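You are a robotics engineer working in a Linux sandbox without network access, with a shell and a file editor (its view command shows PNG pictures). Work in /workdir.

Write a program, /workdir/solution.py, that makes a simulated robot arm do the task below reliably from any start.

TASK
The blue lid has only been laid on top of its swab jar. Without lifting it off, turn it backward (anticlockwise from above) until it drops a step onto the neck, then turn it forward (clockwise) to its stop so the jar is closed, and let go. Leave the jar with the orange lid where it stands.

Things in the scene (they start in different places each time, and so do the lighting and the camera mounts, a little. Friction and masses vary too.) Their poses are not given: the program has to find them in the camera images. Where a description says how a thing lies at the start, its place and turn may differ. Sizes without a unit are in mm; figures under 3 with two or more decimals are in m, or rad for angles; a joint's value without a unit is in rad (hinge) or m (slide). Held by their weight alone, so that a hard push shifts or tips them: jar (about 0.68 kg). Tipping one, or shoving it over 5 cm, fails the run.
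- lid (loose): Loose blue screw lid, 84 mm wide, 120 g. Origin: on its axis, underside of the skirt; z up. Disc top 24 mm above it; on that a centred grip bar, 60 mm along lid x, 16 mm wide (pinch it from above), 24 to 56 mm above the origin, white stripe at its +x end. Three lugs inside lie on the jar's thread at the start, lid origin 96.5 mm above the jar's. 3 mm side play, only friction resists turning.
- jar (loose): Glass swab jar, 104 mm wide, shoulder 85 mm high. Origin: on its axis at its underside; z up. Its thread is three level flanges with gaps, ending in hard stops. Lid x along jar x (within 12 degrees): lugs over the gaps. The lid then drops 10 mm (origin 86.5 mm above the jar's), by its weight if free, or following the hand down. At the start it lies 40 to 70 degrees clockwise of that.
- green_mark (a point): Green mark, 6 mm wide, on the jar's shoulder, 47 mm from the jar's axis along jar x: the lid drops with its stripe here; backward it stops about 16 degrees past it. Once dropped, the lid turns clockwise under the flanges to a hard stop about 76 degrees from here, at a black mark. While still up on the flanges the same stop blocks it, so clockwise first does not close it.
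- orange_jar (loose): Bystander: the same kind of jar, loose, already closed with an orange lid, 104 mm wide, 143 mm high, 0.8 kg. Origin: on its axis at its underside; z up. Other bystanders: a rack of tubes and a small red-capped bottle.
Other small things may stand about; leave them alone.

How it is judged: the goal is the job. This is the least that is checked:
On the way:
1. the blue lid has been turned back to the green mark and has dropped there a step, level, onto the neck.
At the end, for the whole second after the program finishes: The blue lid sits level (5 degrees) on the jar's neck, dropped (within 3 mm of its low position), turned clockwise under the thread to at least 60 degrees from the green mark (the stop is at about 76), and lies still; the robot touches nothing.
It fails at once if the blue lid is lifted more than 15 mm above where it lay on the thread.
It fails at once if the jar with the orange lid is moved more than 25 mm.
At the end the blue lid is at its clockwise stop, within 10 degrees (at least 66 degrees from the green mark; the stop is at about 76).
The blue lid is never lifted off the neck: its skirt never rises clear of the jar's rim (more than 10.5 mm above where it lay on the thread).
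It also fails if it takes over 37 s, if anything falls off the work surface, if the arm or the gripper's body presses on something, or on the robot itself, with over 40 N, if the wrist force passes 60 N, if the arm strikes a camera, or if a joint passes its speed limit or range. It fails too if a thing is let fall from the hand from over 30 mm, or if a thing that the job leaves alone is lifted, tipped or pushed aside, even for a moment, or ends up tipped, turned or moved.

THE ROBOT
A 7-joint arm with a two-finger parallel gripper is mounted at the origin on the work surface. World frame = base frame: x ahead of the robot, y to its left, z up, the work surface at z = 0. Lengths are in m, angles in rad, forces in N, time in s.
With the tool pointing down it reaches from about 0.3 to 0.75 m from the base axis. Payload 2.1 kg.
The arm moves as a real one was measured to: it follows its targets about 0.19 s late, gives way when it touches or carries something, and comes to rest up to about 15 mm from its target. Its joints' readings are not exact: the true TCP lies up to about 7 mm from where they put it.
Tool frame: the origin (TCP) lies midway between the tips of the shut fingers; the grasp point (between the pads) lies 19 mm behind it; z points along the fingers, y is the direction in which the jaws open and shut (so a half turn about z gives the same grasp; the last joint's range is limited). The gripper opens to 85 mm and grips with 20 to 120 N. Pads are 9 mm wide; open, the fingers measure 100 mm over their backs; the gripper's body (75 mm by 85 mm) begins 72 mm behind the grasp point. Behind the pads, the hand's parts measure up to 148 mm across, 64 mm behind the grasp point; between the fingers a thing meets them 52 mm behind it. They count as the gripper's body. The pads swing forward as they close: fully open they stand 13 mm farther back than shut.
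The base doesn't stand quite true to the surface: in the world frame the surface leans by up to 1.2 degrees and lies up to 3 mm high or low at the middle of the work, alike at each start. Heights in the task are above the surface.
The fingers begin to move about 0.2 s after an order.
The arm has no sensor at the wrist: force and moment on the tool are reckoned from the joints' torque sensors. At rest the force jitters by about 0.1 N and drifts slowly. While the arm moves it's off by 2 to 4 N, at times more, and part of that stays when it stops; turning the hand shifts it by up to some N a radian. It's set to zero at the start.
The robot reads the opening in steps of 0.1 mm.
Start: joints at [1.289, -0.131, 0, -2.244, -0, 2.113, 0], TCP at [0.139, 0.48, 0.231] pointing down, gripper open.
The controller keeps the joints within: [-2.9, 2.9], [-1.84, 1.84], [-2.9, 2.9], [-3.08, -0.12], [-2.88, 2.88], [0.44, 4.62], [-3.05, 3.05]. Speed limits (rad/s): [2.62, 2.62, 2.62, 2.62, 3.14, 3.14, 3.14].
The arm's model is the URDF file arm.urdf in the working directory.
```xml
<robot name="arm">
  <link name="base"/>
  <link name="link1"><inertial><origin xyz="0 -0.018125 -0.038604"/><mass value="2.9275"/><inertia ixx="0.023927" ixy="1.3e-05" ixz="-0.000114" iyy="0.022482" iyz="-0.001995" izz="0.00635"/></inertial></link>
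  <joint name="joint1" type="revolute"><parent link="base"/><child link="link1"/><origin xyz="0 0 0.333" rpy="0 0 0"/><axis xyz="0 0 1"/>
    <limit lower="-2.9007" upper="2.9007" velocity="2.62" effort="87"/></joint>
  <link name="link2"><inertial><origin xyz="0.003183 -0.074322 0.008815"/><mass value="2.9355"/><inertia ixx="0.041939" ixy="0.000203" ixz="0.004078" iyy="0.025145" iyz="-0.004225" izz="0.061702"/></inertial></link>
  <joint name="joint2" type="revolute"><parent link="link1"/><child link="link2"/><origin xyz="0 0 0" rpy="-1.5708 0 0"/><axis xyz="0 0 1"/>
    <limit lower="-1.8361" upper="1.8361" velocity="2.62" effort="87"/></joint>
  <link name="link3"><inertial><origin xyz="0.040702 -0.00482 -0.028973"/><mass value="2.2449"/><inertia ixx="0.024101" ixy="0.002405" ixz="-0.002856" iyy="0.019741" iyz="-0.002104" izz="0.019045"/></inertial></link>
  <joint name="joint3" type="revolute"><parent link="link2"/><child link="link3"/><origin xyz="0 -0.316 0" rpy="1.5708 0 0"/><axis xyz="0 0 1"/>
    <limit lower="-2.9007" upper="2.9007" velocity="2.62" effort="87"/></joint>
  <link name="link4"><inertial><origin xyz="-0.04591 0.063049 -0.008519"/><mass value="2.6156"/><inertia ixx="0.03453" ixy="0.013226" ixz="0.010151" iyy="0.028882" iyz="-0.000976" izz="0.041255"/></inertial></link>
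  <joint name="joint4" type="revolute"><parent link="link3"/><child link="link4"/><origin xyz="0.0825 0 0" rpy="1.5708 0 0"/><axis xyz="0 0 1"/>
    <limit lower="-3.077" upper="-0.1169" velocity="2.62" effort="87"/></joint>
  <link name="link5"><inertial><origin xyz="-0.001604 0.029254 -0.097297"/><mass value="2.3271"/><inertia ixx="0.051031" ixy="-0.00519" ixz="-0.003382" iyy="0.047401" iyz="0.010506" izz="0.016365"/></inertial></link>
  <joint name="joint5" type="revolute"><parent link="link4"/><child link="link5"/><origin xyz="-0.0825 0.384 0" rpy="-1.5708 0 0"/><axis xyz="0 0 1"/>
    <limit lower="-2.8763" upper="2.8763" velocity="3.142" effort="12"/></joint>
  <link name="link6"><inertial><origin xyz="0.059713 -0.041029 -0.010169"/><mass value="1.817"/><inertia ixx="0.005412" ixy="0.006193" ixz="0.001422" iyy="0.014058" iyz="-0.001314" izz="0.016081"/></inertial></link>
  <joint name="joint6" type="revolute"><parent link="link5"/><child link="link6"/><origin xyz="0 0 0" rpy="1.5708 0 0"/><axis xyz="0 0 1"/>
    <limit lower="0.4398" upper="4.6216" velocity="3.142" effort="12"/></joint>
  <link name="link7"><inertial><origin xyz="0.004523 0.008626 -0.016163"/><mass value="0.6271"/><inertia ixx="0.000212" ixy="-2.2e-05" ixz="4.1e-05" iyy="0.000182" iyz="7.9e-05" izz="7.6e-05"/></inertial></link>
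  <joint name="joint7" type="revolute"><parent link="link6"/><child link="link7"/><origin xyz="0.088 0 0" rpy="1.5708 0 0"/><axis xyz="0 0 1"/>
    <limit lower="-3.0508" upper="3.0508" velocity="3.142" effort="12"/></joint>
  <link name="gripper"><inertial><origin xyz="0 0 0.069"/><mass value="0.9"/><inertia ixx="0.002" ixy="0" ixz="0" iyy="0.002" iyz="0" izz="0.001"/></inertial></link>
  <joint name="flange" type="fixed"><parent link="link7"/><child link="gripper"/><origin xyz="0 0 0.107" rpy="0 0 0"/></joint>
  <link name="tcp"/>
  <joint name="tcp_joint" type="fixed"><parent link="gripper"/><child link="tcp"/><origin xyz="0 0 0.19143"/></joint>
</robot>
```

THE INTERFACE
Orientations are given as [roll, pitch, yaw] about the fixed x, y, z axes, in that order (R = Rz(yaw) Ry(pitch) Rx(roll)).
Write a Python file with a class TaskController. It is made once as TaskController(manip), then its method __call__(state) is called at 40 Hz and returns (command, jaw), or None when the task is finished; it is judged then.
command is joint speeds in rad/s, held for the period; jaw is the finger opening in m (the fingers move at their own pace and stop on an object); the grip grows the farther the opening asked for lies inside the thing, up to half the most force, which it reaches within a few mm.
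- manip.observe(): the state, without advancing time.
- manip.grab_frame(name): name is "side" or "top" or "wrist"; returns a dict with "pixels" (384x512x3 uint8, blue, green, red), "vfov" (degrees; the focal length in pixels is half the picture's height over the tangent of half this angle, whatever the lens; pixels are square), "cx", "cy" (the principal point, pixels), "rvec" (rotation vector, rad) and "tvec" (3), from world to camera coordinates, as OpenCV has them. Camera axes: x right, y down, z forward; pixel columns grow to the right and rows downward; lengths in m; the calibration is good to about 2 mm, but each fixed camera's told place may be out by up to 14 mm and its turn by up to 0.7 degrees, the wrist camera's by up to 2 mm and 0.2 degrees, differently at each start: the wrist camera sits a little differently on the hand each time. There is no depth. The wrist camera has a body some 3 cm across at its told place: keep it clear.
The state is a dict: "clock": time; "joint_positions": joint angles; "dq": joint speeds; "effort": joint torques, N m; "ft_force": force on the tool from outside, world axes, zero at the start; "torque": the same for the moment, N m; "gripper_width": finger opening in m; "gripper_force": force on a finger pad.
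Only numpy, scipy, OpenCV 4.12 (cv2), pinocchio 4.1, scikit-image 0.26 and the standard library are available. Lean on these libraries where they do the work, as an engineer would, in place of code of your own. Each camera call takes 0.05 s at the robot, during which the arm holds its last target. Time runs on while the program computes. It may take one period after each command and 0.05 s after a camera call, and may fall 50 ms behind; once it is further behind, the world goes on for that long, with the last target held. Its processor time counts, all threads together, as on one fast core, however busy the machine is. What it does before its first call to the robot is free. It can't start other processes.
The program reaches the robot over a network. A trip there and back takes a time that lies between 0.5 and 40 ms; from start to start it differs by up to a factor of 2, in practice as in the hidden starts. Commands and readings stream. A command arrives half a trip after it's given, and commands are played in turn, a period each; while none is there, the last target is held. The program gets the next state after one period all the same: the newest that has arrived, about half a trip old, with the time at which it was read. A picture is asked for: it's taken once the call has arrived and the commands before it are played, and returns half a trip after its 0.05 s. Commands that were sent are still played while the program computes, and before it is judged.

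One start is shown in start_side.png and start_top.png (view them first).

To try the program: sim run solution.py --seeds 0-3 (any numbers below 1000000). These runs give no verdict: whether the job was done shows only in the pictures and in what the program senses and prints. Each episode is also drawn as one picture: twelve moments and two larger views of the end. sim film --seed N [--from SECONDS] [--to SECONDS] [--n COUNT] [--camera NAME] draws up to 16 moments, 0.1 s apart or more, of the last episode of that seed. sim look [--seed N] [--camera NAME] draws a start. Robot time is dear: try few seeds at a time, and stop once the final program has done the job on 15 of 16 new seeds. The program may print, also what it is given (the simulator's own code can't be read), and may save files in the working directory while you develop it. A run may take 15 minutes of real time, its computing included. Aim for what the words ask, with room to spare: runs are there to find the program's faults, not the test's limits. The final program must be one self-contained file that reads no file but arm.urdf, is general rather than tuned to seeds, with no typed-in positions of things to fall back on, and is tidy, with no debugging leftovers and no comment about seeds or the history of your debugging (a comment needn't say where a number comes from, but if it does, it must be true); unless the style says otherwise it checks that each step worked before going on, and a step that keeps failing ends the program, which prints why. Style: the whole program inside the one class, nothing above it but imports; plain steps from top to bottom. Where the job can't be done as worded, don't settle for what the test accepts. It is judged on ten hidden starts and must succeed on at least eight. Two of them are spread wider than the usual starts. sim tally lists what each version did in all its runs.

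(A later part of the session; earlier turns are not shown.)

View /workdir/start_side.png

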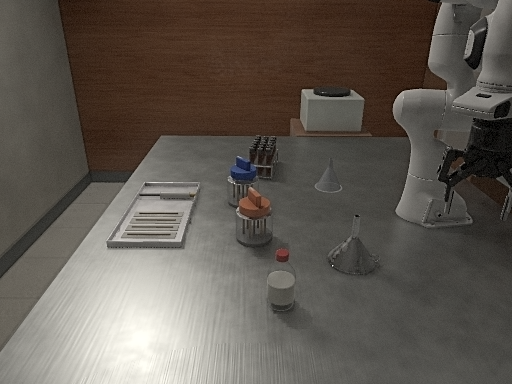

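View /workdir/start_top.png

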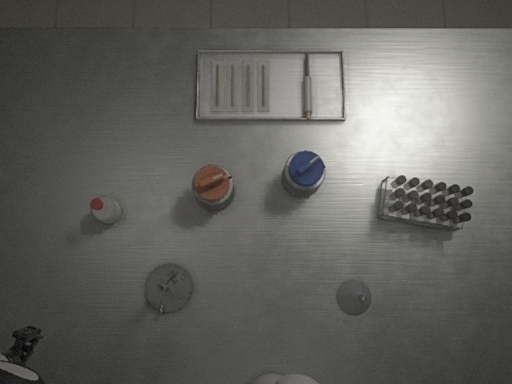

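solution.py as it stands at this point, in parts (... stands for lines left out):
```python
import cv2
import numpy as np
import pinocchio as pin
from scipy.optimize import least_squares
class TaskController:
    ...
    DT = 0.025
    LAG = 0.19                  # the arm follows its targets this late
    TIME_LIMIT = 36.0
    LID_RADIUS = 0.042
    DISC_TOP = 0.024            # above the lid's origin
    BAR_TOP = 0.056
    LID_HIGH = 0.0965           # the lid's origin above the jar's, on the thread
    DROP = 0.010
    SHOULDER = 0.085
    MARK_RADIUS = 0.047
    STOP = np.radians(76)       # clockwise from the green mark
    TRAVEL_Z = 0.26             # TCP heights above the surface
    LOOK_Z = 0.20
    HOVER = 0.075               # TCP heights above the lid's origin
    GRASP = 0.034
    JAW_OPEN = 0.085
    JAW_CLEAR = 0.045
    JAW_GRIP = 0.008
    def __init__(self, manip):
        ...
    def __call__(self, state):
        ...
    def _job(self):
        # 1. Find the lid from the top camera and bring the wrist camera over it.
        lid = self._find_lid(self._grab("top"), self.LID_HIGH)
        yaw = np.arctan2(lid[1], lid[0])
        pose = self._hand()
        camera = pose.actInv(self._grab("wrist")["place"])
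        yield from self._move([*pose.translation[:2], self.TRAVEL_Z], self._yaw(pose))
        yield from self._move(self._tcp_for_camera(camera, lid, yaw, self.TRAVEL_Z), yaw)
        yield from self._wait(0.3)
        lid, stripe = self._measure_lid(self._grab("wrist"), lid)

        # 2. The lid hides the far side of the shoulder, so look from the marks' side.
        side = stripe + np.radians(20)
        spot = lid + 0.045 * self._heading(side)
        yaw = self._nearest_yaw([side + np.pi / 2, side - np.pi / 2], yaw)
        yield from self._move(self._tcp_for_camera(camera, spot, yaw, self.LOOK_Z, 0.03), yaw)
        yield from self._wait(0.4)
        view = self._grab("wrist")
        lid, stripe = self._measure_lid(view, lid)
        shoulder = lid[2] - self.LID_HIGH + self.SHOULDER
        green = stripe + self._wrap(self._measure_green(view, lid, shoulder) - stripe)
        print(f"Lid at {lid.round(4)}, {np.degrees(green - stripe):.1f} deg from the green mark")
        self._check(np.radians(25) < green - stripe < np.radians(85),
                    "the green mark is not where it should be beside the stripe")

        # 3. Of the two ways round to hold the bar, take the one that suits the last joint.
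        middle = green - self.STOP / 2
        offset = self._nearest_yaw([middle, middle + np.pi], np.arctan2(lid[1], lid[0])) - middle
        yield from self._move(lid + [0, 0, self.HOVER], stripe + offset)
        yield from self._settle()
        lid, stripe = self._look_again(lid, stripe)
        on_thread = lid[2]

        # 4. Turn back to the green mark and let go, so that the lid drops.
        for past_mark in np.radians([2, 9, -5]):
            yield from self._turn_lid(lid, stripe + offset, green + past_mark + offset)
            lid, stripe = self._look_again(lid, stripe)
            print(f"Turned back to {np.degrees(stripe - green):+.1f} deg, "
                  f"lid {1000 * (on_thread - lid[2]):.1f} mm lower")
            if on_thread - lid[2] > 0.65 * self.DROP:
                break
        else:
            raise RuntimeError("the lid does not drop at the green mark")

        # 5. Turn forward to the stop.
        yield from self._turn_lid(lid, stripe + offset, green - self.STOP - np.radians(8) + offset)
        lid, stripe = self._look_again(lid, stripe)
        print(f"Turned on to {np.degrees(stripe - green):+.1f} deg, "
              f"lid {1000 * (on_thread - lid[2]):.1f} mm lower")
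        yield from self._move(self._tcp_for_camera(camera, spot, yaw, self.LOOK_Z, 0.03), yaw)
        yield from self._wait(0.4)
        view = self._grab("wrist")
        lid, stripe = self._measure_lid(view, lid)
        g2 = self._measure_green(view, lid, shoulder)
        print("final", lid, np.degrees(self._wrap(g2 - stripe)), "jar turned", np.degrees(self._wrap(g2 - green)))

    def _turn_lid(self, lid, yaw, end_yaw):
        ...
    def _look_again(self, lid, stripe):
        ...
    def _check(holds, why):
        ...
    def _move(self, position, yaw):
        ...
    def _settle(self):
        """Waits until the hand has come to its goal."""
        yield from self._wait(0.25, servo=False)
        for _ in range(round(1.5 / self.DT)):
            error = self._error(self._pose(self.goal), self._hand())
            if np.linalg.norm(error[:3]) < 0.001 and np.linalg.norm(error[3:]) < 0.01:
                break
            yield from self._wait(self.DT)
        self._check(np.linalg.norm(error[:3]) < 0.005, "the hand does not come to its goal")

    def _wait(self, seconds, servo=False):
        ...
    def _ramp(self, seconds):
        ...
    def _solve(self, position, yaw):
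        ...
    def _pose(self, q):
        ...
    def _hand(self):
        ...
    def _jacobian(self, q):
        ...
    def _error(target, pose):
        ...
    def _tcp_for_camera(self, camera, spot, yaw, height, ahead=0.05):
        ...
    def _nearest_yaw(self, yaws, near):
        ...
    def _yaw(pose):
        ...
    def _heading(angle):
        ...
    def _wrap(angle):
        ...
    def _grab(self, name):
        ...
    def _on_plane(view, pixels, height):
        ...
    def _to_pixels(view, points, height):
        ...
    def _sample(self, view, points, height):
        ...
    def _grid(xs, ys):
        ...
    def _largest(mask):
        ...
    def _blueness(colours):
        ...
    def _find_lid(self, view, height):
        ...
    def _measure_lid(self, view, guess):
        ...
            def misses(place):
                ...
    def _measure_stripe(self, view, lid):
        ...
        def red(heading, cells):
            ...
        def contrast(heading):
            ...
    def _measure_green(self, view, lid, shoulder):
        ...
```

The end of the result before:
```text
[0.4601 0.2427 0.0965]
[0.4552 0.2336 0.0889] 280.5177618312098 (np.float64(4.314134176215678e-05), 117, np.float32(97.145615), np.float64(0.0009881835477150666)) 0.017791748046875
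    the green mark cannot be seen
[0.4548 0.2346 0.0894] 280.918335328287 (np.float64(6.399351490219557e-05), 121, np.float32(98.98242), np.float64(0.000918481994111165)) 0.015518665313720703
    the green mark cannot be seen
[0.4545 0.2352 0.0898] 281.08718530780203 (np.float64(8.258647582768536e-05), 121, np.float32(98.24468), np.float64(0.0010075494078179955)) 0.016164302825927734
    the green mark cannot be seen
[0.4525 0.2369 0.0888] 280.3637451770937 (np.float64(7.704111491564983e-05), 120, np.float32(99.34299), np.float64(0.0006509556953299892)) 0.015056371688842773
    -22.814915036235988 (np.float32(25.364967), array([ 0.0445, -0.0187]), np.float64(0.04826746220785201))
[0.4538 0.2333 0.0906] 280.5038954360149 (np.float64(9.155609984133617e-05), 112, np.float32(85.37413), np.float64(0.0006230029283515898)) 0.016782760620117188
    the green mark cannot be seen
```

```bash
cd /workdir; cat > dev/p.py <<'E'
s=open('solution.py').read()
s=s.replace("            yield from self._wait(self.DT)\n","            yield from self._wait(self.DT, servo=True)\n")
s=s.replace("""stripe + offset)
        yield from self._settle()""","""stripe + offset)
        yield from self._wait(0.4)""")
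open('solution.py','w').write(s)
E
python dev/p.py
cat > dev/wrap.py <<'E'


import pickle, os
_Base = TaskController
class TaskController(_Base):
    def __init__(s, manip):
        super().__init__(manip); s.log=[]; s.views=[]
    def _grab(s, n):
        v=super()._grab(n); s.views.append((n,s.state['clock'],dict(v,image=v['image'].astype(np.uint8)))); return v
    def _measure_lid(s, v, g):
        r=super()._measure_lid(v,g); print('   t=%.1f'%s.state['clock'],(r[0]*1e3).round(1),round(np.degrees(r[1]),1)); return r
    def __call__(s, st):
        r=super().__call__(st); s.log.append((dict(st),s.goal.copy(),s.trim.copy(),s.jaw))
        if r is None:
            n='dev/r_%s.pkl'%os.urandom(3).hex(); pickle.dump((s.log,s.views),open(n,'wb')); print(n)
        return r
E
cat solution.py dev/wrap.py > dbg.py; sim run dbg.py --seeds 1-2
```

```text
seed 1: ran (26.64 s)
  peaks (forces smoothed over 0.04 s; joint_speed as a share of its limit): {'wrist_N': 4.03, 'joint_speed': 0.5}
  printed:
       t=3.4 [ 608.3 -118.5   93.2] 331.6
       t=5.5 [ 609.7 -114.2   94.1] 331.6
    Lid at [ 0.6097 -0.1142  0.0941], 58.7 deg from the green mark
       t=7.9 [ 608.  -116.6   94.4] 331.5
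       t=14.3 [ 607.9 -119.    84.7] 29.6
    Turned back to -0.6 deg, lid 9.6 mm lower
       t=22.6 [ 607.2 -122.9   84.9] 308.1
    Turned on to -82.1 deg, lid 9.5 mm lower
       t=25.3 [ 610.4 -121.3   84.4] 308.1
    final [ 0.6103877  -0.12125881  0.08437584] 73.15055304713516 jar turned -8.912589081180263
    dev/r_5be9ce.pkl
seed 2: ran (26.91 s)
  peaks (forces smoothed over 0.04 s; joint_speed as a share of its limit): {'wrist_N': 4.98, 'joint_speed': 0.51}
  printed:
       t=3.0 [454.8 233.4  88.8] 280.4
       t=4.4 [453.5 234.4  88.3] 280.4
    Lid at [0.4535 0.2344 0.0883], 56.4 deg from the green mark
       t=6.9 [452.4 233.   90.5] 280.3
       t=14.5 [454.7 232.5  80.9] 335.7
    Turned back to -1.1 deg, lid 9.6 mm lower
       t=22.7 [458.2 234.7  80.2] 254.0
    Turned on to -82.7 deg, lid 10.4 mm lower
       t=25.6 [460.4 235.7  78.4] 253.9
    final [0.46041673 0.23572344 0.0784104 ] 72.92589791053787 jar turned -9.91978524095906
    dev/r_df056c.pkl
seed 1 drawn, picture: /workdir/pics/film_4_1.png
seed 2 drawn, picture: /workdir/pics/film_4_2.png
2 run
```

View /workdir/pics/film_4_2.png

```bash
cd /workdir; cat > dev/l.py <<'E'
exec(open('dev/v.py').read().split('for fn')[0])
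log,views=pickle.load(open(sys.argv[1],'rb'))
a,b,k=float(sys.argv[2]),float(sys.argv[3]),int(sys.argv[4])
for st,g,tr,j in log[::k]:
  if a<st['clock']<b:
    q=st['joint_positions']; M,G=fk(q),fk(g)
    print('%.2f'%st['clock'],'z%.1f'%(M.translation[2]*1e3),((M.translation-G.translation)*1e3).round(1),np.degrees(pin.log3(M.rotation@G.rotation.T)).round(1),'q7 %.1f'%np.degrees(q[6]),'w%.1f %.0f'%(st['gripper_width']*1e3,st['gripper_force']),st['ft_force'].round(1),'tz %.2f e7 %.2f'%(st['torque'][2],st['effort'][6]))
E
python dev/l.py dev/r_df056c.pkl 6.8 23 5;  python dev/l.py dev/r_5be9ce.pkl 17 22 3
```

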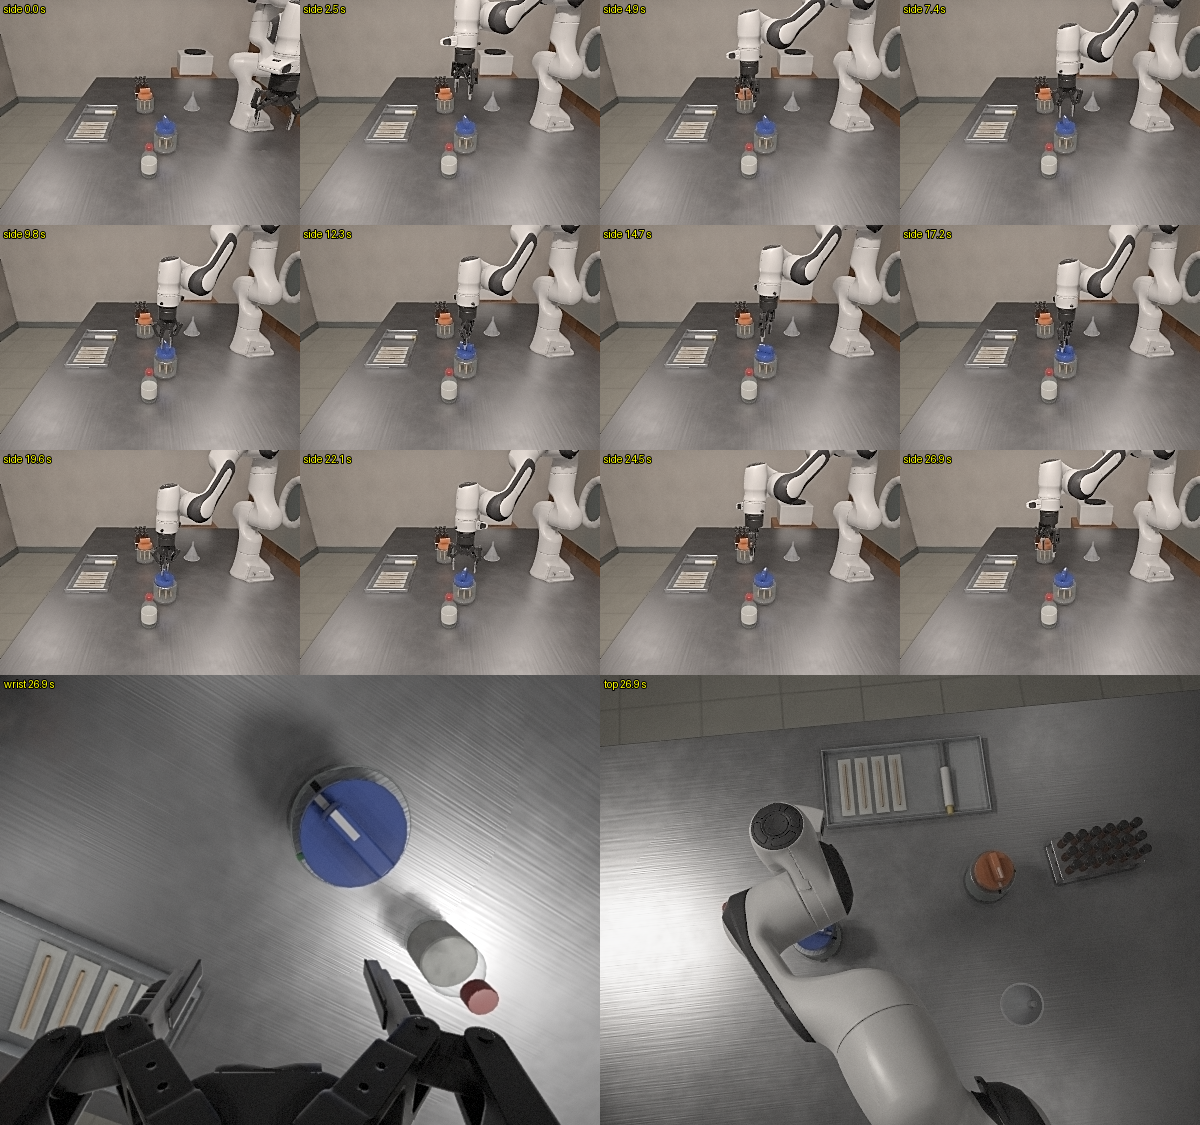

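```text
6.83 z158.8 [ 1.2 -2.9 -4.5] [-0.7  1.3  0.5] q7 106.1 w85.0 0 [-3.4  0.1 -0.2] tz -0.04 e7 0.29
7.01 z158.9 [ 1.2 -2.9 -2.9] [-0.7  1.3  0.4] q7 106.2 w85.0 0 [-3.3  0.2 -0.2] tz -0.03 e7 0.28
7.13 z158.7 [ 1.2 -2.8  2.5] [-0.7  1.3  0.4] q7 106.2 w85.0 0 [-3.4  0.3 -0. ] tz -0.02 e7 0.30
7.26 z157.1 [ 1.  -2.7  9.5] [-0.6  1.2  0.4] q7 106.2 w67.9 0 [-4.   0.5  0.2] tz -0.05 e7 0.25
7.38 z153.0 [-0.1 -3.  14.9] [-0.5  1.1  0.4] q7 106.2 w49.1 0 [-3.7  1.1  0.2] tz -0.10 e7 0.16
7.51 z146.3 [-1.3 -3.5 16.1] [-0.5  0.9  0.4] q7 106.2 w45.0 0 [-4.2  0.8 -0.1] tz -0.09 e7 0.23
7.63 z137.5 [-2.3 -3.9 12.2] [-0.5  0.9  0.4] q7 106.2 w45.0 0 [-4.2  0.3 -0.1] tz -0.06 e7 0.23
7.76 z129.4 [-2.9 -4.2  4.9] [-0.5  1.   0.4] q7 106.2 w45.0 0 [-3.9  0.1 -0.6] tz -0.04 e7 0.26
7.88 z124.6 [-3.2 -4.3  0.1] [-0.6  1.1  0.4] q7 106.2 w45.0 0 [-3.8  0.2 -0.9] tz -0.04 e7 0.23
8.01 z123.7 [-3.  -4.3 -0.9] [-0.6  1.1  0.4] q7 106.2 w45.0 0 [-3.6  0.  -0.2] tz -0.03 e7 0.31
8.13 z123.8 [-2.4 -4.  -0.7] [-0.5  1.   0.4] q7 106.3 w45.0 0 [-3.8  0.2 -0.1] tz -0.03 e7 0.31
8.26 z124.5 [-0.4 -2.9 -0. ] [-0.3  0.6  0.2] q7 106.4 w45.0 0 [-4.   0.2 -0.5] tz -0.03 e7 0.29
8.38 z124.9 [ 1.4 -1.5  0.4] [-0.1  0.2  0. ] q7 106.7 w45.0 0 [-3.7  0.1 -0.2] tz -0.04 e7 0.29
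8.51 z124.7 [ 1.9 -0.1  0.1] [ 0.  -0.1 -0.1] q7 106.9 w45.0 0 [-3.2 -0.2 -0.5] tz -0.01 e7 0.33
8.63 z124.1 [ 1.3  1.  -0.4] [ 0.1 -0.2 -0.1] q7 107.0 w45.0 0 [-3.4 -0.5 -0.4] tz 0.04 e7 0.33
8.76 z123.5 [ 0.5  1.3 -1. ] [ 0.1 -0.1 -0.1] q7 107.1 w45.0 0 [-3.3 -0.4 -0.8] tz 0.03 e7 0.34
8.88 z123.3 [ 0.2  1.2 -1.2] [ 0.  -0.1 -0.1] q7 107.1 w45.0 0 [-3.  -0.5 -0.5] tz 0.02 e7 0.28
9.01 z123.3 [ 0.2  1.2 -1.2] [ 0.  -0.1 -0.1] q7 107.1 w45.0 0 [-3.  -0.5 -0.5] tz 0.01 e7 0.27
9.13 z123.3 [ 0.1  1.2 -1.2] [ 0.  -0.1 -0.1] q7 107.1 w45.0 0 [-3.  -0.5 -0.5] tz 0.02 e7 0.25
9.26 z123.3 [ 0.2  1.2 -1.2] [ 0.  -0.1 -0.1] q7 107.1 w45.0 0 [-2.9 -0.5 -0.5] tz 0.02 e7 0.26
9.38 z123.3 [ 0.1  1.2 -1.2] [ 0.  -0.1 -0.1] q7 107.1 w45.0 0 [-3.1 -0.6 -0.5] tz 0.03 e7 0.18
9.51 z123.3 [ 0.1  1.2 -1.2] [ 0.  -0.1 -0.1] q7 107.1 w45.0 0 [-3.  -0.6 -0.4] tz 0.01 e7 0.19
9.63 z123.3 [ 0.1  1.2 -1.2] [ 0.  -0.1 -0.1] q7 107.1 w45.0 0 [-3.  -0.6 -0.4] tz 0.02 e7 0.19
9.76 z123.3 [ 0.1  1.2 -1.2] [ 0.  -0.1 -0.1] q7 107.1 w35.4 0 [-3.1 -0.6 -0.5] tz 0.02 e7 0.19
9.88 z123.3 [ 0.2  1.2 -1.2] [ 0.  -0.1 -0.1] q7 107.1 w16.6 0 [-3.1 -0.5 -0.6] tz 0.03 e7 0.19
10.01 z124.1 [ 0.4  1.4 -0.4] [ 0.1 -0.2 -0.1] q7 107.1 w13.5 60 [-3.2 -0.6 -1.9] tz 0.04 e7 0.19
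10.13 z123.7 [-0.   1.1 -0.8] [ 0.1 -0.1 -0.1] q7 107.1 w13.5 60 [-3.  -0.6 -1. ] tz 0.01 e7 0.13
10.26 z123.7 [-0.   1.1 -0.8] [ 0.1 -0.1 -0.1] q7 107.1 w13.5 60 [-3.  -0.6 -1. ] tz 0.01 e7 0.16
10.38 z123.7 [-0.   1.1 -0.8] [ 0.1 -0.1 -0.1] q7 107.1 w13.5 60 [-2.9 -0.4 -0.9] tz 0.03 e7 0.22
10.51 z123.7 [-0.   1.1 -0.8] [ 0.1 -0.1 -0.9] q7 107.1 w13.5 60 [-2.9 -0.6 -1. ] tz 0.03 e7 0.16
10.63 z123.7 [-0.   1.1 -0.8] [ 0.1 -0.1 -2.8] q7 107.1 w13.5 60 [-3.  -0.6 -1.2] tz 0.02 e7 -0.38
10.76 z123.7 [-0.   1.1 -0.8] [ 0.1 -0.1 -5. ] q7 106.3 w13.5 60 [-2.8 -0.3 -1.1] tz 0.02 e7 -0.35
10.88 z123.7 [ 0.   1.1 -0.8] [ 0.1 -0.1 -6.9] q7 104.3 w13.5 60 [-3.4 -0.5 -0.8] tz 0.02 e7 -0.37
11.01 z123.8 [ 0.   1.1 -0.7] [ 0.1 -0.1 -8.4] q7 101.2 w13.5 60 [-2.8 -1.1  0. ] tz 0.06 e7 -0.31
11.13 z123.8 [ 0.   1.2 -0.7] [ 0.1 -0.1 -9.7] q7 97.2 w13.5 60 [-2.8  0.   0.5] tz -0.04 e7 -0.45
11.26 z123.9 [ 0.1  1.2 -0.6] [  0.1  -0.1 -10.6] q7 92.4 w13.5 60 [-3.1  0.1  0.9] tz -0.07 e7 -0.45
11.38 z124.0 [ 0.1  1.2 -0.5] [  0.1  -0.1 -11.1] q7 87.2 w13.5 60 [-3.7 -0.7  0.9] tz -0.06 e7 -0.43
11.51 z124.1 [ 0.1  1.2 -0.4] [  0.1  -0.1 -11.2] q7 81.6 w13.5 60 [-3.3 -0.9  0.6] tz -0.05 e7 -0.42
11.63 z124.1 [ 0.1  1.2 -0.4] [  0.1  -0.1 -10.9] q7 75.9 w13.5 60 [-3.4  0.2  0.1] tz -0.14 e7 -0.48
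11.76 z124.1 [ 0.1  1.2 -0.4] [  0.1  -0.2 -10.3] q7 70.3 w13.5 60 [-2.2 -0.7  0.5] tz -0.05 e7 -0.40
11.88 z124.0 [ 0.   1.1 -0.5] [ 0.1 -0.1 -9.2] q7 65.0 w13.5 60 [-2.3 -1.3 -1. ] tz -0.07 e7 -0.41
12.01 z123.8 [-0.2  1.  -0.7] [ 0.1 -0.1 -7.9] q7 60.3 w13.5 60 [-2.1 -1.5 -0.6] tz -0.06 e7 -0.34
12.13 z123.8 [-0.2  1.  -0.7] [ 0.1 -0.1 -6.3] q7 56.4 w13.5 59 [-2.2 -1.2 -1.9] tz -0.09 e7 -0.41
12.26 z123.8 [-0.2  1.  -0.7] [ 0.1 -0.1 -4.5] q7 53.3 w13.5 59 [-2.2 -1.4 -1.8] tz -0.09 e7 -0.38
12.38 z123.8 [-0.3  1.  -0.7] [ 0.1 -0.1 -2.6] q7 51.3 w13.5 59 [-2.  -1.5 -1.2] tz -0.08 e7 -0.30
12.51 z123.8 [-0.2  1.  -0.7] [ 0.1 -0.1 -1.7] q7 50.3 w13.5 59 [-1.8 -1.7 -1.4] tz -0.07 e7 -0.38
12.63 z123.8 [-0.2  1.  -0.7] [ 0.1 -0.1 -1.3] q7 49.9 w13.5 59 [-2.  -1.9 -1.5] tz -0.09 e7 -0.38
12.76 z123.8 [-0.3  1.  -0.7] [ 0.1 -0.1 -1.2] q7 49.8 w13.5 59 [-2.1 -1.9 -1.3] tz -0.06 e7 -0.40
12.88 z123.8 [-0.3  1.  -0.7] [ 0.1 -0.1 -1.2] q7 49.8 w13.5 59 [-2.1 -1.9 -1.4] tz -0.08 e7 -0.40
13.01 z123.8 [-0.2  1.  -0.7] [ 0.1 -0.1 -1.1] q7 49.8 w19.5 0 [-2.  -1.8 -0. ] tz -0.06 e7 -0.37
13.13 z123.8 [-0.2  1.  -0.7] [ 0.1 -0.1 -1.1] q7 49.8 w38.2 0 [-2.1 -1.9 -0.1] tz -0.08 e7 -0.42
13.26 z123.8 [-0.2  1.  -0.7] [ 0.1 -0.1 -1.1] q7 49.8 w57.0 0 [-2.2 -1.9  0. ] tz -0.07 e7 -0.40
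13.38 z123.8 [-0.3  1.  -1.1] [ 0.1 -0.1 -1.1] q7 49.8 w75.8 0 [-2.3 -2.   0. ] tz -0.08 e7 -0.40
13.51 z123.8 [-0.4  0.9 -5.3] [ 0.1 -0.1 -1.1] q7 49.8 w84.9 0 [-2.2 -1.9 -0.1] tz -0.07 e7 -0.36
13.63 z124.5 [ -0.4   1.  -12.6] [ 0.1 -0.2 -1.1] q7 49.7 w85.0 0 [-1.7 -1.7 -0.4] tz -0.06 e7 -0.40
13.76 z128.0 [  0.8   1.6 -18.9] [ 0.3 -0.5 -1.1] q7 49.7 w85.0 0 [-1.6 -1.7 -1.5] tz -0.06 e7 -0.34
13.88 z134.9 [  2.5   2.5 -21.4] [ 0.5 -1.  -1.1] q7 49.7 w85.0 0 [-1.7 -1.5 -1. ] tz -0.05 e7 -0.35
14.01 z144.7 [  3.1   2.8 -18.4] [ 0.6 -1.2 -1.1] q7 49.7 w85.0 0 [-2.7 -1.6 -1.6] tz -0.12 e7 -0.44
14.13 z154.6 [  3.2   2.8 -10.9] [ 0.7 -1.3 -1.1] q7 49.7 w85.0 0 [-2.1 -0.7 -0.2] tz -0.12 e7 -0.44
14.26 z161.6 [ 2.9  2.6 -3.9] [ 0.8 -1.4 -1.1] q7 49.7 w85.0 0 [-1.8 -1.1 -0.4] tz -0.08 e7 -0.40
14.38 z164.0 [ 2.5  2.5 -1.5] [ 0.8 -1.5 -1.1] q7 49.7 w85.0 0 [-2.2 -0.8 -0.3] tz -0.11 e7 -0.41
14.56 z164.0 [ 2.2  2.3 -0.5] [ 0.8 -1.4 -1.1] q7 49.7 w85.0 0 [-2.  -0.8 -0.6] tz -0.12 e7 -0.44
14.68 z164.0 [1.6 2.2 5.2] [ 0.8 -1.4 -0.7] q7 49.7 w85.0 0 [-2.  -0.7 -0.6] tz -0.11 e7 -0.39
14.81 z163.9 [ 0.8  2.1 14.6] [ 0.7 -1.4 -0.1] q7 49.7 w71.6 0 [-2.1 -0.7 -0.6] tz -0.11 e7 -0.20
14.93 z160.9 [-1.1  1.5 23.1] [ 0.6 -1.1  0.6] q7 49.7 w52.8 0 [-2.1 -0.6 -0.2] tz -0.13 e7 0.05
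15.06 z153.0 [-3.8  0.5 26.2] [ 0.3 -0.5  1.1] q7 49.8 w45.0 0 [-2.9 -0.   0.7] tz -0.19 e7 0.17
15.18 z141.7 [-4.3  0.5 23.1] [ 0.2 -0.3  1.2] q7 50.2 w45.0 0 [-4.  -1.1  0.9] tz -0.22 e7 0.13
15.31 z130.1 [-4.3  0.6 15.1] [ 0.1 -0.2  1. ] q7 50.7 w45.0 0 [-2.3 -0.5 -0.4] tz -0.13 e7 0.15
15.43 z121.6 [-4.3  0.6  6.8] [ 0.  -0.   0.6] q7 51.1 w45.0 0 [-1.9 -0.9  0.3] tz -0.09 e7 0.24
15.56 z118.2 [-4.1  0.7  3.4] [-0.   0.   0.5] q7 51.2 w45.0 0 [-2.8 -0.4  1.1] tz -0.16 e7 0.14
15.68 z118.1 [-3.9  0.8  3.2] [-0.   0.   0.4] q7 51.3 w45.0 0 [-2.7 -0.4  1.3] tz -0.17 e7 0.14
15.81 z118.2 [-3.6  0.9  3.3] [ 0.  -0.   0.3] q7 51.3 w45.0 0 [-2.9 -0.3  1.1] tz -0.18 e7 0.10
15.93 z118.2 [-3.1  0.9  3.3] [ 0.1 -0.1  0.2] q7 51.4 w45.0 0 [-3.2  0.1  1.5] tz -0.21 e7 0.08
16.06 z117.3 [-2.3  0.2  2.4] [ 0.1 -0.2  0.1] q7 51.5 w45.0 0 [-3.3 -0.1  1.9] tz -0.23 e7 0.12
16.18 z115.5 [-1.6 -0.8  0.6] [ 0.  -0.1 -0.1] q7 51.5 w45.0 0 [-2.7 -0.3  1.5] tz -0.17 e7 0.13
16.31 z113.5 [-1.3 -1.6 -1.4] [ 0.  -0.  -0.2] q7 51.5 w45.0 0 [-2.4 -0.6  1.1] tz -0.14 e7 0.11
16.43 z112.5 [-1.1 -1.6 -2.4] [-0.   0.  -0.2] q7 51.5 w45.0 0 [-2.5 -0.5  0.5] tz -0.14 e7 0.13
16.56 z112.9 [ 0.  -1.1 -2. ] [ 0.  -0.  -0.2] q7 51.5 w45.0 0 [-2.3 -0.7  0.7] tz -0.13 e7 0.04
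16.68 z113.9 [ 1.4 -0.4 -0.9] [ 0.1 -0.2 -0.2] q7 51.5 w45.0 0 [-2.5 -0.9  0.2] tz -0.12 e7 0.06
16.81 z114.8 [ 2.4  0.1 -0.1] [ 0.1 -0.3 -0.2] q7 51.5 w45.0 0 [-2.6 -1.3  0.1] tz -0.13 e7 0.05
16.93 z115.0 [2.6 0.2 0.2] [ 0.1 -0.3 -0.2] q7 51.5 w45.0 0 [-2.9 -1.5  0.1] tz -0.13 e7 -0.01
17.06 z115.0 [2.6 0.2 0.2] [ 0.1 -0.3 -0.2] q7 51.5 w45.0 0 [-2.8 -1.5 -0. ] tz -0.13 e7 -0.08
17.18 z115.0 [2.6 0.3 0.2] [ 0.1 -0.3 -0.2] q7 51.5 w45.0 0 [-3.  -1.5 -0.1] tz -0.14 e7 -0.11
17.31 z115.0 [2.6 0.2 0.2] [ 0.1 -0.3 -0.2] q7 51.5 w45.0 0 [-2.8 -1.4 -0.1] tz -0.13 e7 -0.12
17.43 z115.0 [2.6 0.2 0.1] [ 0.1 -0.3 -0.2] q7 51.5 w27.9 0 [-2.9 -1.5 -0.1] tz -0.14 e7 -0.07
17.56 z115.8 [3.2 0.6 0.9] [ 0.2 -0.4 -0.2] q7 51.5 w13.4 59 [-2.6 -1.7 -0. ] tz -0.14 e7 -0.12
17.68 z115.6 [3.3 0.6 0.7] [ 0.2 -0.4 -0.2] q7 51.5 w13.4 60 [-2.9 -1.4  1.5] tz -0.13 e7 -0.04
17.81 z115.6 [3.3 0.6 0.7] [ 0.2 -0.4 -0.2] q7 51.5 w13.4 59 [-3.1 -1.5  1.3] tz -0.14 e7 -0.12
17.93 z115.6 [3.3 0.6 0.7] [ 0.2 -0.4 -0.2] q7 51.5 w13.4 59 [-3.1 -1.5  1.3] tz -0.14 e7 -0.09
18.06 z115.6 [3.3 0.6 0.7] [ 0.2 -0.4 -0. ] q7 51.5 w13.4 59 [-3.1 -1.4  1.2] tz -0.15 e7 -0.12
18.18 z115.6 [3.3 0.6 0.7] [ 0.2 -0.4  1. ] q7 51.5 w13.4 59 [-3.  -1.5  1.3] tz -0.14 e7 0.09
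18.31 z115.6 [3.3 0.6 0.7] [ 0.2 -0.4  2.8] q7 51.7 w13.4 59 [-2.6 -1.7  1.3] tz -0.13 e7 0.24
18.43 z115.6 [3.3 0.6 0.7] [ 0.2 -0.4  4.5] q7 52.9 w13.4 59 [-2.7 -1.5  1.5] tz -0.15 e7 0.22
18.56 z115.6 [3.3 0.6 0.7] [ 0.2 -0.4  6. ] q7 55.1 w13.4 59 [-2.8 -1.3  0.8] tz -0.16 e7 0.24
18.68 z115.6 [3.3 0.6 0.7] [ 0.2 -0.4  7.4] q7 58.1 w13.4 59 [-2.1 -1.8  1. ] tz -0.09 e7 0.26
18.81 z115.6 [3.3 0.6 0.7] [ 0.1 -0.4  8.6] q7 61.9 w13.4 59 [-2.7 -0.7  0.8] tz -0.15 e7 0.20
18.93 z115.6 [3.3 0.6 0.7] [ 0.1 -0.4  9.7] q7 66.5 w13.4 59 [-2.5 -0.6  0.9] tz -0.14 e7 0.27
19.06 z115.6 [3.3 0.6 0.7] [ 0.1 -0.4 10.5] q7 71.7 w13.4 59 [-3.6 -0.8  0.5] tz -0.14 e7 0.24
19.18 z115.6 [3.3 0.6 0.7] [ 0.1 -0.4 11.1] q7 77.2 w13.4 60 [-4.7 -0.7  0.3] tz -0.11 e7 0.24
19.31 z115.6 [3.3 0.6 0.7] [ 0.1 -0.4 11.5] q7 83.2 w13.4 60 [-4.4 -0.8  1.7] tz -0.06 e7 0.31
19.43 z115.6 [3.3 0.6 0.7] [ 0.1 -0.4 11.6] q7 89.4 w13.4 60 [-4.2 -0.6  1.2] tz -0.02 e7 0.34
19.56 z115.6 [3.3 0.6 0.7] [ 0.1 -0.4 11.4] q7 95.6 w13.4 60 [-5.5  0.   1.5] tz -0.06 e7 0.29
19.68 z115.6 [3.3 0.6 0.7] [ 0.1 -0.4 11. ] q7 101.8 w13.4 60 [-5.1 -0.8  1.4] tz 0.01 e7 0.34
19.81 z115.6 [3.3 0.6 0.7] [ 0.1 -0.4 10.3] q7 107.8 w13.4 60 [-4.6 -0.3  1.9] tz 0.01 e7 0.32
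19.93 z115.6 [3.3 0.6 0.7] [ 0.1 -0.4  9.4] q7 113.3 w13.4 60 [-4.3  0.   2. ] tz 0.01 e7 0.36
20.06 z115.6 [3.3 0.6 0.7] [ 0.1 -0.4  8.3] q7 118.4 w13.4 60 [-4.9  0.3  1.9] tz 0.06 e7 0.36
20.18 z115.6 [3.3 0.6 0.7] [ 0.2 -0.4  7. ] q7 122.9 w13.4 60 [-5.5  0.6  2.5] tz 0.08 e7 0.40
20.31 z115.6 [3.3 0.6 0.7] [ 0.2 -0.4  5.6] q7 126.7 w13.4 60 [-5.   0.6  2.9] tz 0.09 e7 0.40
20.43 z115.6 [3.3 0.6 0.8] [ 0.2 -0.4  4.1] q7 129.7 w13.4 60 [-4.   0.6  2.1] tz 0.10 e7 0.40
20.56 z115.6 [3.3 0.6 0.8] [ 0.2 -0.4  2.5] q7 131.8 w13.4 60 [-3.5  0.9  1.9] tz 0.11 e7 0.36
20.68 z115.6 [3.3 0.6 0.8] [ 0.2 -0.4  1.3] q7 133.0 w13.4 60 [-3.5  0.9  1.7] tz 0.09 e7 0.38
20.81 z115.6 [3.3 0.6 0.8] [ 0.2 -0.4  0.8] q7 133.4 w13.4 60 [-3.8  0.7  1.7] tz 0.12 e7 0.45
20.93 z115.6 [3.3 0.6 0.8] [ 0.2 -0.4  0.7] q7 133.6 w13.4 60 [-3.6  1.   1.8] tz 0.10 e7 0.42
21.06 z115.6 [3.3 0.6 0.8] [ 0.2 -0.4  0.6] q7 133.6 w13.4 60 [-3.6  1.1  1.7] tz 0.10 e7 0.40
21.18 z115.6 [3.3 0.6 0.8] [ 0.2 -0.4  0.6] q7 133.6 w13.4 60 [-3.7  1.1  1.8] tz 0.10 e7 0.39
21.31 z115.0 [3.1 0.5 0.1] [ 0.1 -0.3  0.5] q7 133.7 w30.6 0 [-3.3  1.3 -0.9] tz 0.01 e7 0.33
21.43 z114.6 [ 2.9  0.4 -0.3] [ 0.1 -0.3  0.5] q7 133.8 w49.4 0 [-3.1  1.3 -0.9] tz -0.00 e7 0.32
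21.56 z114.5 [ 2.9  0.4 -0.3] [ 0.1 -0.3  0.4] q7 133.8 w68.2 0 [-3.3  1.3 -0.7] tz 0.01 e7 0.35
21.68 z114.5 [ 2.8  0.3 -2.8] [ 0.1 -0.3  0.4] q7 133.8 w84.6 0 [-3.1  1.2 -0.5] tz 0.01 e7 0.30
21.81 z114.5 [ 2.6  0.2 -9.4] [ 0.1 -0.3  0.4] q7 133.8 w85.0 0 [-3.2  1.4 -0.9] tz 0.00 e7 0.33
21.93 z115.3 [  3.3   0.6 -18. ] [ 0.2 -0.4  0.4] q7 133.8 w85.0 0 [-3.1  0.6 -1. ] tz 0.04 e7 0.35
22.06 z119.0 [  4.9   1.4 -24.2] [ 0.1 -0.3  0.4] q7 133.8 w85.0 0 [-2.5  0.3 -1.8] tz 0.06 e7 0.44
22.18 z126.8 [  6.5   2.2 -24.3] [ 0.1 -0.3  0.4] q7 133.8 w85.0 0 [-3.2  2.  -0.3] tz -0.04 e7 0.29
22.31 z137.0 [  7.4   2.7 -18.4] [ 0.2 -0.3  0.4] q7 133.8 w85.0 0 [-3.   1.6 -0.2] tz -0.01 e7 0.28
22.43 z145.9 [  7.4   2.7 -10. ] [ 0.2 -0.4  0.4] q7 133.8 w85.0 0 [-3.3  0.1 -0.1] tz 0.09 e7 0.40
22.56 z150.4 [ 6.9  2.5 -5.4] [ 0.3 -0.5  0.4] q7 133.8 w85.0 0 [-3.6 -0.1 -0.4] tz 0.12 e7 0.43
22.68 z151.1 [ 6.7  2.4 -4.7] [ 0.3 -0.5  0.4] q7 133.8 w85.0 0 [-3.7 -0.2 -1.1] tz 0.13 e7 0.47
22.86 z151.1 [ 5.8  2.4 -5.2] [ 0.3 -0.5 -0.9] q7 133.8 w85.0 0 [-3.6 -0.2 -0.7] tz 0.12 e7 0.32
22.98 z151.1 [ 4.1  2.6 -6.2] [ 0.3 -0.5 -3.9] q7 133.8 w85.0 0 [-3.5 -0.1 -0.8] tz 0.11 e7 -0.33
17.03 z118.1 [-0.  -0.9 -0.6] [-0.1 -0.1 -0. ] q7 -40.8 w45.0 0 [-3.7 -0.8 -0.5] tz 0.01 e7 0.31
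17.11 z118.1 [ 0.  -0.9 -0.6] [-0.1 -0.1 -0. ] q7 -40.8 w45.0 0 [-3.8 -0.7 -0.4] tz 0.01 e7 0.29
17.18 z118.2 [ 0.1 -0.9 -0.5] [-0.1 -0.1 -0. ] q7 -40.8 w45.0 0 [-4.  -0.5 -0.4] tz 0.02 e7 0.33
17.26 z118.3 [ 0.2 -1.  -0.4] [-0.1 -0.1 -0. ] q7 -40.8 w35.4 0 [-3.9 -0.6 -0.5] tz 0.03 e7 0.33
17.33 z118.3 [ 0.2 -1.  -0.4] [-0.1 -0.1 -0. ] q7 -40.8 w24.1 1 [-4.7  0.8  1.7] tz 0.04 e7 0.29
17.41 z118.6 [ 0.5 -0.6 -0.1] [-0.1 -0.2 -0. ] q7 -40.8 w13.5 57 [-4.  -0.9  1.5] tz -0.00 e7 0.32
17.48 z119.0 [ 0.9 -0.7  0.3] [-0.1 -0.2 -0. ] q7 -40.8 w13.4 60 [-3.9 -0.1 -1.5] tz 0.03 e7 0.33
17.56 z119.0 [ 0.9 -0.7  0.3] [-0.1 -0.2 -0. ] q7 -40.8 w13.4 60 [-4.2 -0.2 -1.4] tz 0.03 e7 0.29
17.63 z119.0 [ 0.9 -0.7  0.3] [-0.1 -0.2 -0. ] q7 -40.8 w13.4 60 [-4.1 -0.1 -1.4] tz 0.04 e7 0.29
17.71 z119.0 [ 0.9 -0.7  0.3] [-0.1 -0.2 -0. ] q7 -40.8 w13.4 60 [-4.1 -0.1 -1.5] tz 0.02 e7 0.28
17.78 z119.0 [ 0.9 -0.7  0.3] [-0.1 -0.2 -0. ] q7 -40.8 w13.4 60 [-4.   0.  -1.5] tz 0.03 e7 0.33
17.86 z119.0 [ 0.9 -0.7  0.3] [-0.1 -0.2 -0. ] q7 -40.8 w13.4 60 [-4.   0.  -1.4] tz 0.03 e7 0.29
17.93 z119.0 [ 0.9 -0.7  0.3] [-0.1 -0.2  0.2] q7 -40.8 w13.4 60 [-4.1  0.1 -1.4] tz 0.04 e7 0.33
18.01 z119.0 [ 0.9 -0.7  0.3] [-0.1 -0.2  0.7] q7 -40.8 w13.4 60 [-4.1  0.  -1.4] tz 0.05 e7 0.37
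18.08 z119.0 [ 0.9 -0.7  0.3] [-0.1 -0.2  1.4] q7 -40.7 w13.4 60 [-4.2 -0.1 -1.4] tz 0.04 e7 0.39
18.16 z119.0 [ 0.9 -0.7  0.3] [-0.1 -0.2  2.3] q7 -40.4 w13.4 60 [-4.2 -0.3 -1.1] tz 0.02 e7 0.39
18.23 z119.0 [ 0.9 -0.7  0.3] [-0.1 -0.2  3.2] q7 -39.8 w13.4 60 [-4.4 -0.6 -0.9] tz -0.01 e7 0.36
18.31 z119.0 [ 0.9 -0.7  0.3] [-0.1 -0.2  4.1] q7 -38.9 w13.4 60 [-4.3 -0.7 -1.1] tz -0.03 e7 0.34
18.38 z119.0 [ 0.9 -0.7  0.3] [-0.1 -0.2  5. ] q7 -37.7 w13.4 60 [-4.8 -0.1 -0.6] tz -0.01 e7 0.36
18.46 z119.0 [ 0.9 -0.7  0.3] [-0.1 -0.2  5.9] q7 -36.2 w13.4 60 [-5.3 -0.5 -0.9] tz -0.03 e7 0.35
18.53 z119.0 [ 0.9 -0.6  0.3] [-0.1 -0.2  6.7] q7 -34.3 w13.4 60 [-5.1 -0.1 -0.7] tz 0.00 e7 0.42
18.61 z119.0 [ 0.9 -0.6  0.3] [-0.1 -0.2  7.4] q7 -32.2 w13.4 60 [-4.6 -0.1 -1.2] tz 0.00 e7 0.34
18.68 z119.0 [ 0.9 -0.6  0.3] [-0.1 -0.2  8.1] q7 -29.8 w13.4 60 [-4.2 -0.6 -1. ] tz -0.04 e7 0.35
18.76 z119.0 [ 0.9 -0.6  0.3] [-0.1 -0.2  8.8] q7 -27.2 w13.4 60 [-4.1 -1.  -1.4] tz -0.08 e7 0.31
18.83 z119.0 [ 0.9 -0.6  0.3] [-0.1 -0.2  9.3] q7 -24.4 w13.4 60 [-4.8 -0.5 -1. ] tz -0.08 e7 0.29
18.91 z119.0 [ 0.9 -0.7  0.3] [-0.1 -0.2  9.8] q7 -21.3 w13.4 60 [-5.2 -0.8 -0.8] tz -0.11 e7 0.27
18.98 z119.0 [ 0.9 -0.6  0.3] [-0.1 -0.2 10.2] q7 -18.1 w13.4 60 [-5.1 -0.5  0. ] tz -0.12 e7 0.23
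19.06 z119.0 [ 0.9 -0.7  0.3] [-0.1 -0.2 10.6] q7 -14.7 w13.4 60 [-5.4 -0.8 -0.6] tz -0.17 e7 0.18
19.13 z119.0 [ 0.9 -0.6  0.3] [-0.1 -0.2 10.8] q7 -11.1 w13.4 60 [-5.8 -0.4  0.2] tz -0.17 e7 0.19
19.21 z119.0 [ 0.9 -0.6  0.3] [-0.1 -0.2 11. ] q7 -7.5 w13.4 60 [-6.1  0.4  0.6] tz -0.14 e7 0.21
19.28 z119.0 [ 1.  -0.7  0.3] [-0.1 -0.2 11. ] q7 -3.8 w13.4 60 [-5.1  0.6  0. ] tz -0.14 e7 0.21
19.36 z119.1 [ 1.  -0.7  0.4] [-0.1 -0.2 11. ] q7 -0.1 w13.4 60 [-5.   1.3 -0.2] tz -0.11 e7 0.24
19.43 z119.1 [ 1.  -0.7  0.4] [-0.1 -0.2 10.9] q7 3.7 w13.4 60 [-6.1  1.1 -0.2] tz -0.20 e7 0.19
19.51 z119.1 [ 1.  -0.7  0.4] [-0.1 -0.2 10.7] q7 7.4 w13.4 60 [-6.7  1.4  0.7] tz -0.24 e7 0.10
19.58 z119.2 [ 1.1 -0.7  0.4] [-0.1 -0.2 10.4] q7 11.0 w13.4 60 [-7.2  1.7  0.7] tz -0.27 e7 0.09
19.66 z119.2 [ 1.1 -0.7  0.5] [-0.1 -0.2 10. ] q7 14.6 w13.4 60 [-7.8  2.6  0.8] tz -0.28 e7 0.06
19.73 z119.2 [ 1.1 -0.7  0.5] [-0.1 -0.2  9.6] q7 18.1 w13.4 60 [-8.3  2.2  0.1] tz -0.37 e7 -0.04
19.81 z119.2 [ 1.1 -0.7  0.5] [-0.1 -0.2  9. ] q7 21.4 w13.4 60 [-8.   2.   0.1] tz -0.38 e7 -0.06
19.88 z119.2 [ 1.1 -0.7  0.5] [-0.1 -0.2  8.4] q7 24.5 w13.4 60 [-7.9  2.2 -0.3] tz -0.41 e7 -0.08
19.96 z119.2 [ 1.1 -0.7  0.5] [-0.1 -0.2  7.8] q7 27.5 w13.4 60 [-8.2  3.   0.7] tz -0.36 e7 -0.01
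20.03 z119.2 [ 1.1 -0.7  0.5] [-0.1 -0.2  7.1] q7 30.2 w13.4 60 [-8.2  3.   0.6] tz -0.39 e7 -0.10
20.11 z119.2 [ 1.1 -0.7  0.5] [-0.1 -0.2  6.3] q7 32.7 w13.4 60 [-8.1  3.5 -0.1] tz -0.40 e7 -0.07
20.18 z119.2 [ 1.1 -0.7  0.5] [-0.1 -0.2  5.4] q7 34.9 w13.4 60 [-8.1  3.6  0.4] tz -0.40 e7 -0.11
20.26 z119.2 [ 1.1 -0.7  0.5] [-0.1 -0.2  4.5] q7 36.9 w13.4 60 [-8.3  3.7 -0.1] tz -0.46 e7 -0.16
20.33 z119.2 [ 1.1 -0.7  0.5] [-0.1 -0.2  3.6] q7 38.6 w13.4 60 [-8.1  4.2 -0.5] tz -0.44 e7 -0.16
20.41 z119.2 [ 1.1 -0.7  0.5] [-0.1 -0.2  2.7] q7 39.9 w13.4 60 [-7.9  4.6 -0.3] tz -0.43 e7 -0.14
20.48 z119.2 [ 1.1 -0.7  0.5] [-0.1 -0.2  1.7] q7 41.0 w13.4 60 [-7.7  4.2 -0.3] tz -0.44 e7 -0.15
20.56 z119.2 [ 1.1 -0.7  0.5] [-0.1 -0.3  1. ] q7 41.7 w13.4 60 [-7.5  4.1  0.1] tz -0.42 e7 -0.16
20.63 z119.2 [ 1.1 -0.7  0.5] [-0.1 -0.3  0.6] q7 42.1 w13.4 60 [-7.4  3.8  0.4] tz -0.44 e7 -0.12
20.71 z119.2 [ 1.1 -0.7  0.5] [-0.1 -0.3  0.4] q7 42.3 w13.4 60 [-7.5  3.7  0.6] tz -0.46 e7 -0.18
20.78 z119.2 [ 1.1 -0.7  0.5] [-0.1 -0.3  0.3] q7 42.4 w13.4 60 [-7.6  3.5  0.7] tz -0.47 e7 -0.17
20.86 z119.2 [ 1.1 -0.7  0.5] [-0.1 -0.3  0.2] q7 42.4 w13.4 60 [-7.7  3.5  0.5] tz -0.47 e7 -0.17
20.93 z119.2 [ 1.1 -0.7  0.5] [-0.1 -0.3  0.2] q7 42.5 w13.4 60 [-7.6  3.6  0.6] tz -0.47 e7 -0.15
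21.01 z119.2 [ 1.1 -0.7  0.5] [-0.1 -0.3  0.2] q7 42.5 w13.4 60 [-7.7  3.6  0.6] tz -0.46 e7 -0.17
21.08 z119.2 [ 1.1 -0.7  0.5] [-0.1 -0.3  0.2] q7 42.5 w13.4 60 [-7.7  3.6  0.6] tz -0.47 e7 -0.15
21.16 z119.0 [ 1.  -0.7  0.3] [-0.1 -0.2  0.1] q7 42.5 w23.1 0 [-8.   3.7 -0.2] tz -0.51 e7 -0.18
21.23 z119.0 [ 1.1 -0.7  0.3] [-0.1 -0.2  0.1] q7 42.6 w34.4 0 [-7.5  3.7 -0.3] tz -0.50 e7 -0.16
21.31 z119.0 [ 1.1 -0.7  0.3] [-0.1 -0.2  0.1] q7 42.6 w45.7 0 [-7.6  3.7 -0.2] tz -0.49 e7 -0.18
21.38 z119.0 [ 1.1 -0.7  0.3] [-0.1 -0.2  0.1] q7 42.6 w56.9 0 [-7.7  3.7 -0.1] tz -0.50 e7 -0.18
21.46 z119.0 [ 1.1 -0.7  0.3] [-0.1 -0.2  0.1] q7 42.6 w68.2 0 [-7.9  3.8  0.1] tz -0.49 e7 -0.17
21.53 z119.0 [ 1.  -0.7 -0.6] [-0.1 -0.2  0. ] q7 42.6 w79.4 0 [-7.8  3.8  0.2] tz -0.50 e7 -0.22
21.61 z119.0 [ 0.9 -0.7 -3.1] [-0.1 -0.2  0. ] q7 42.6 w84.9 0 [-7.6  3.7  0.2] tz -0.49 e7 -0.18
21.68 z119.0 [ 0.9 -0.6 -7.1] [-0.1 -0.2  0. ] q7 42.6 w85.0 0 [-7.8  3.8  0. ] tz -0.51 e7 -0.19
21.76 z119.4 [  1.2  -0.7 -11.9] [-0.1 -0.3  0. ] q7 42.6 w85.0 0 [-7.7  3.9 -0.2] tz -0.47 e7 -0.20
21.83 z120.7 [  2.4  -0.9 -16.5] [-0.1 -0.4  0. ] q7 42.6 w85.0 0 [-7.6  4.5  0. ] tz -0.46 e7 -0.14
21.91 z123.2 [  4.   -1.2 -20. ] [-0.2 -0.6  0. ] q7 42.6 w85.0 0 [-8.3  4.2 -0.5] tz -0.53 e7 -0.21
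21.98 z127.2 [  5.1  -1.5 -21.7] [-0.2 -0.7  0. ] q7 42.6 w85.0 0 [-8.6  3.9 -1.7] tz -0.57 e7 -0.25
```

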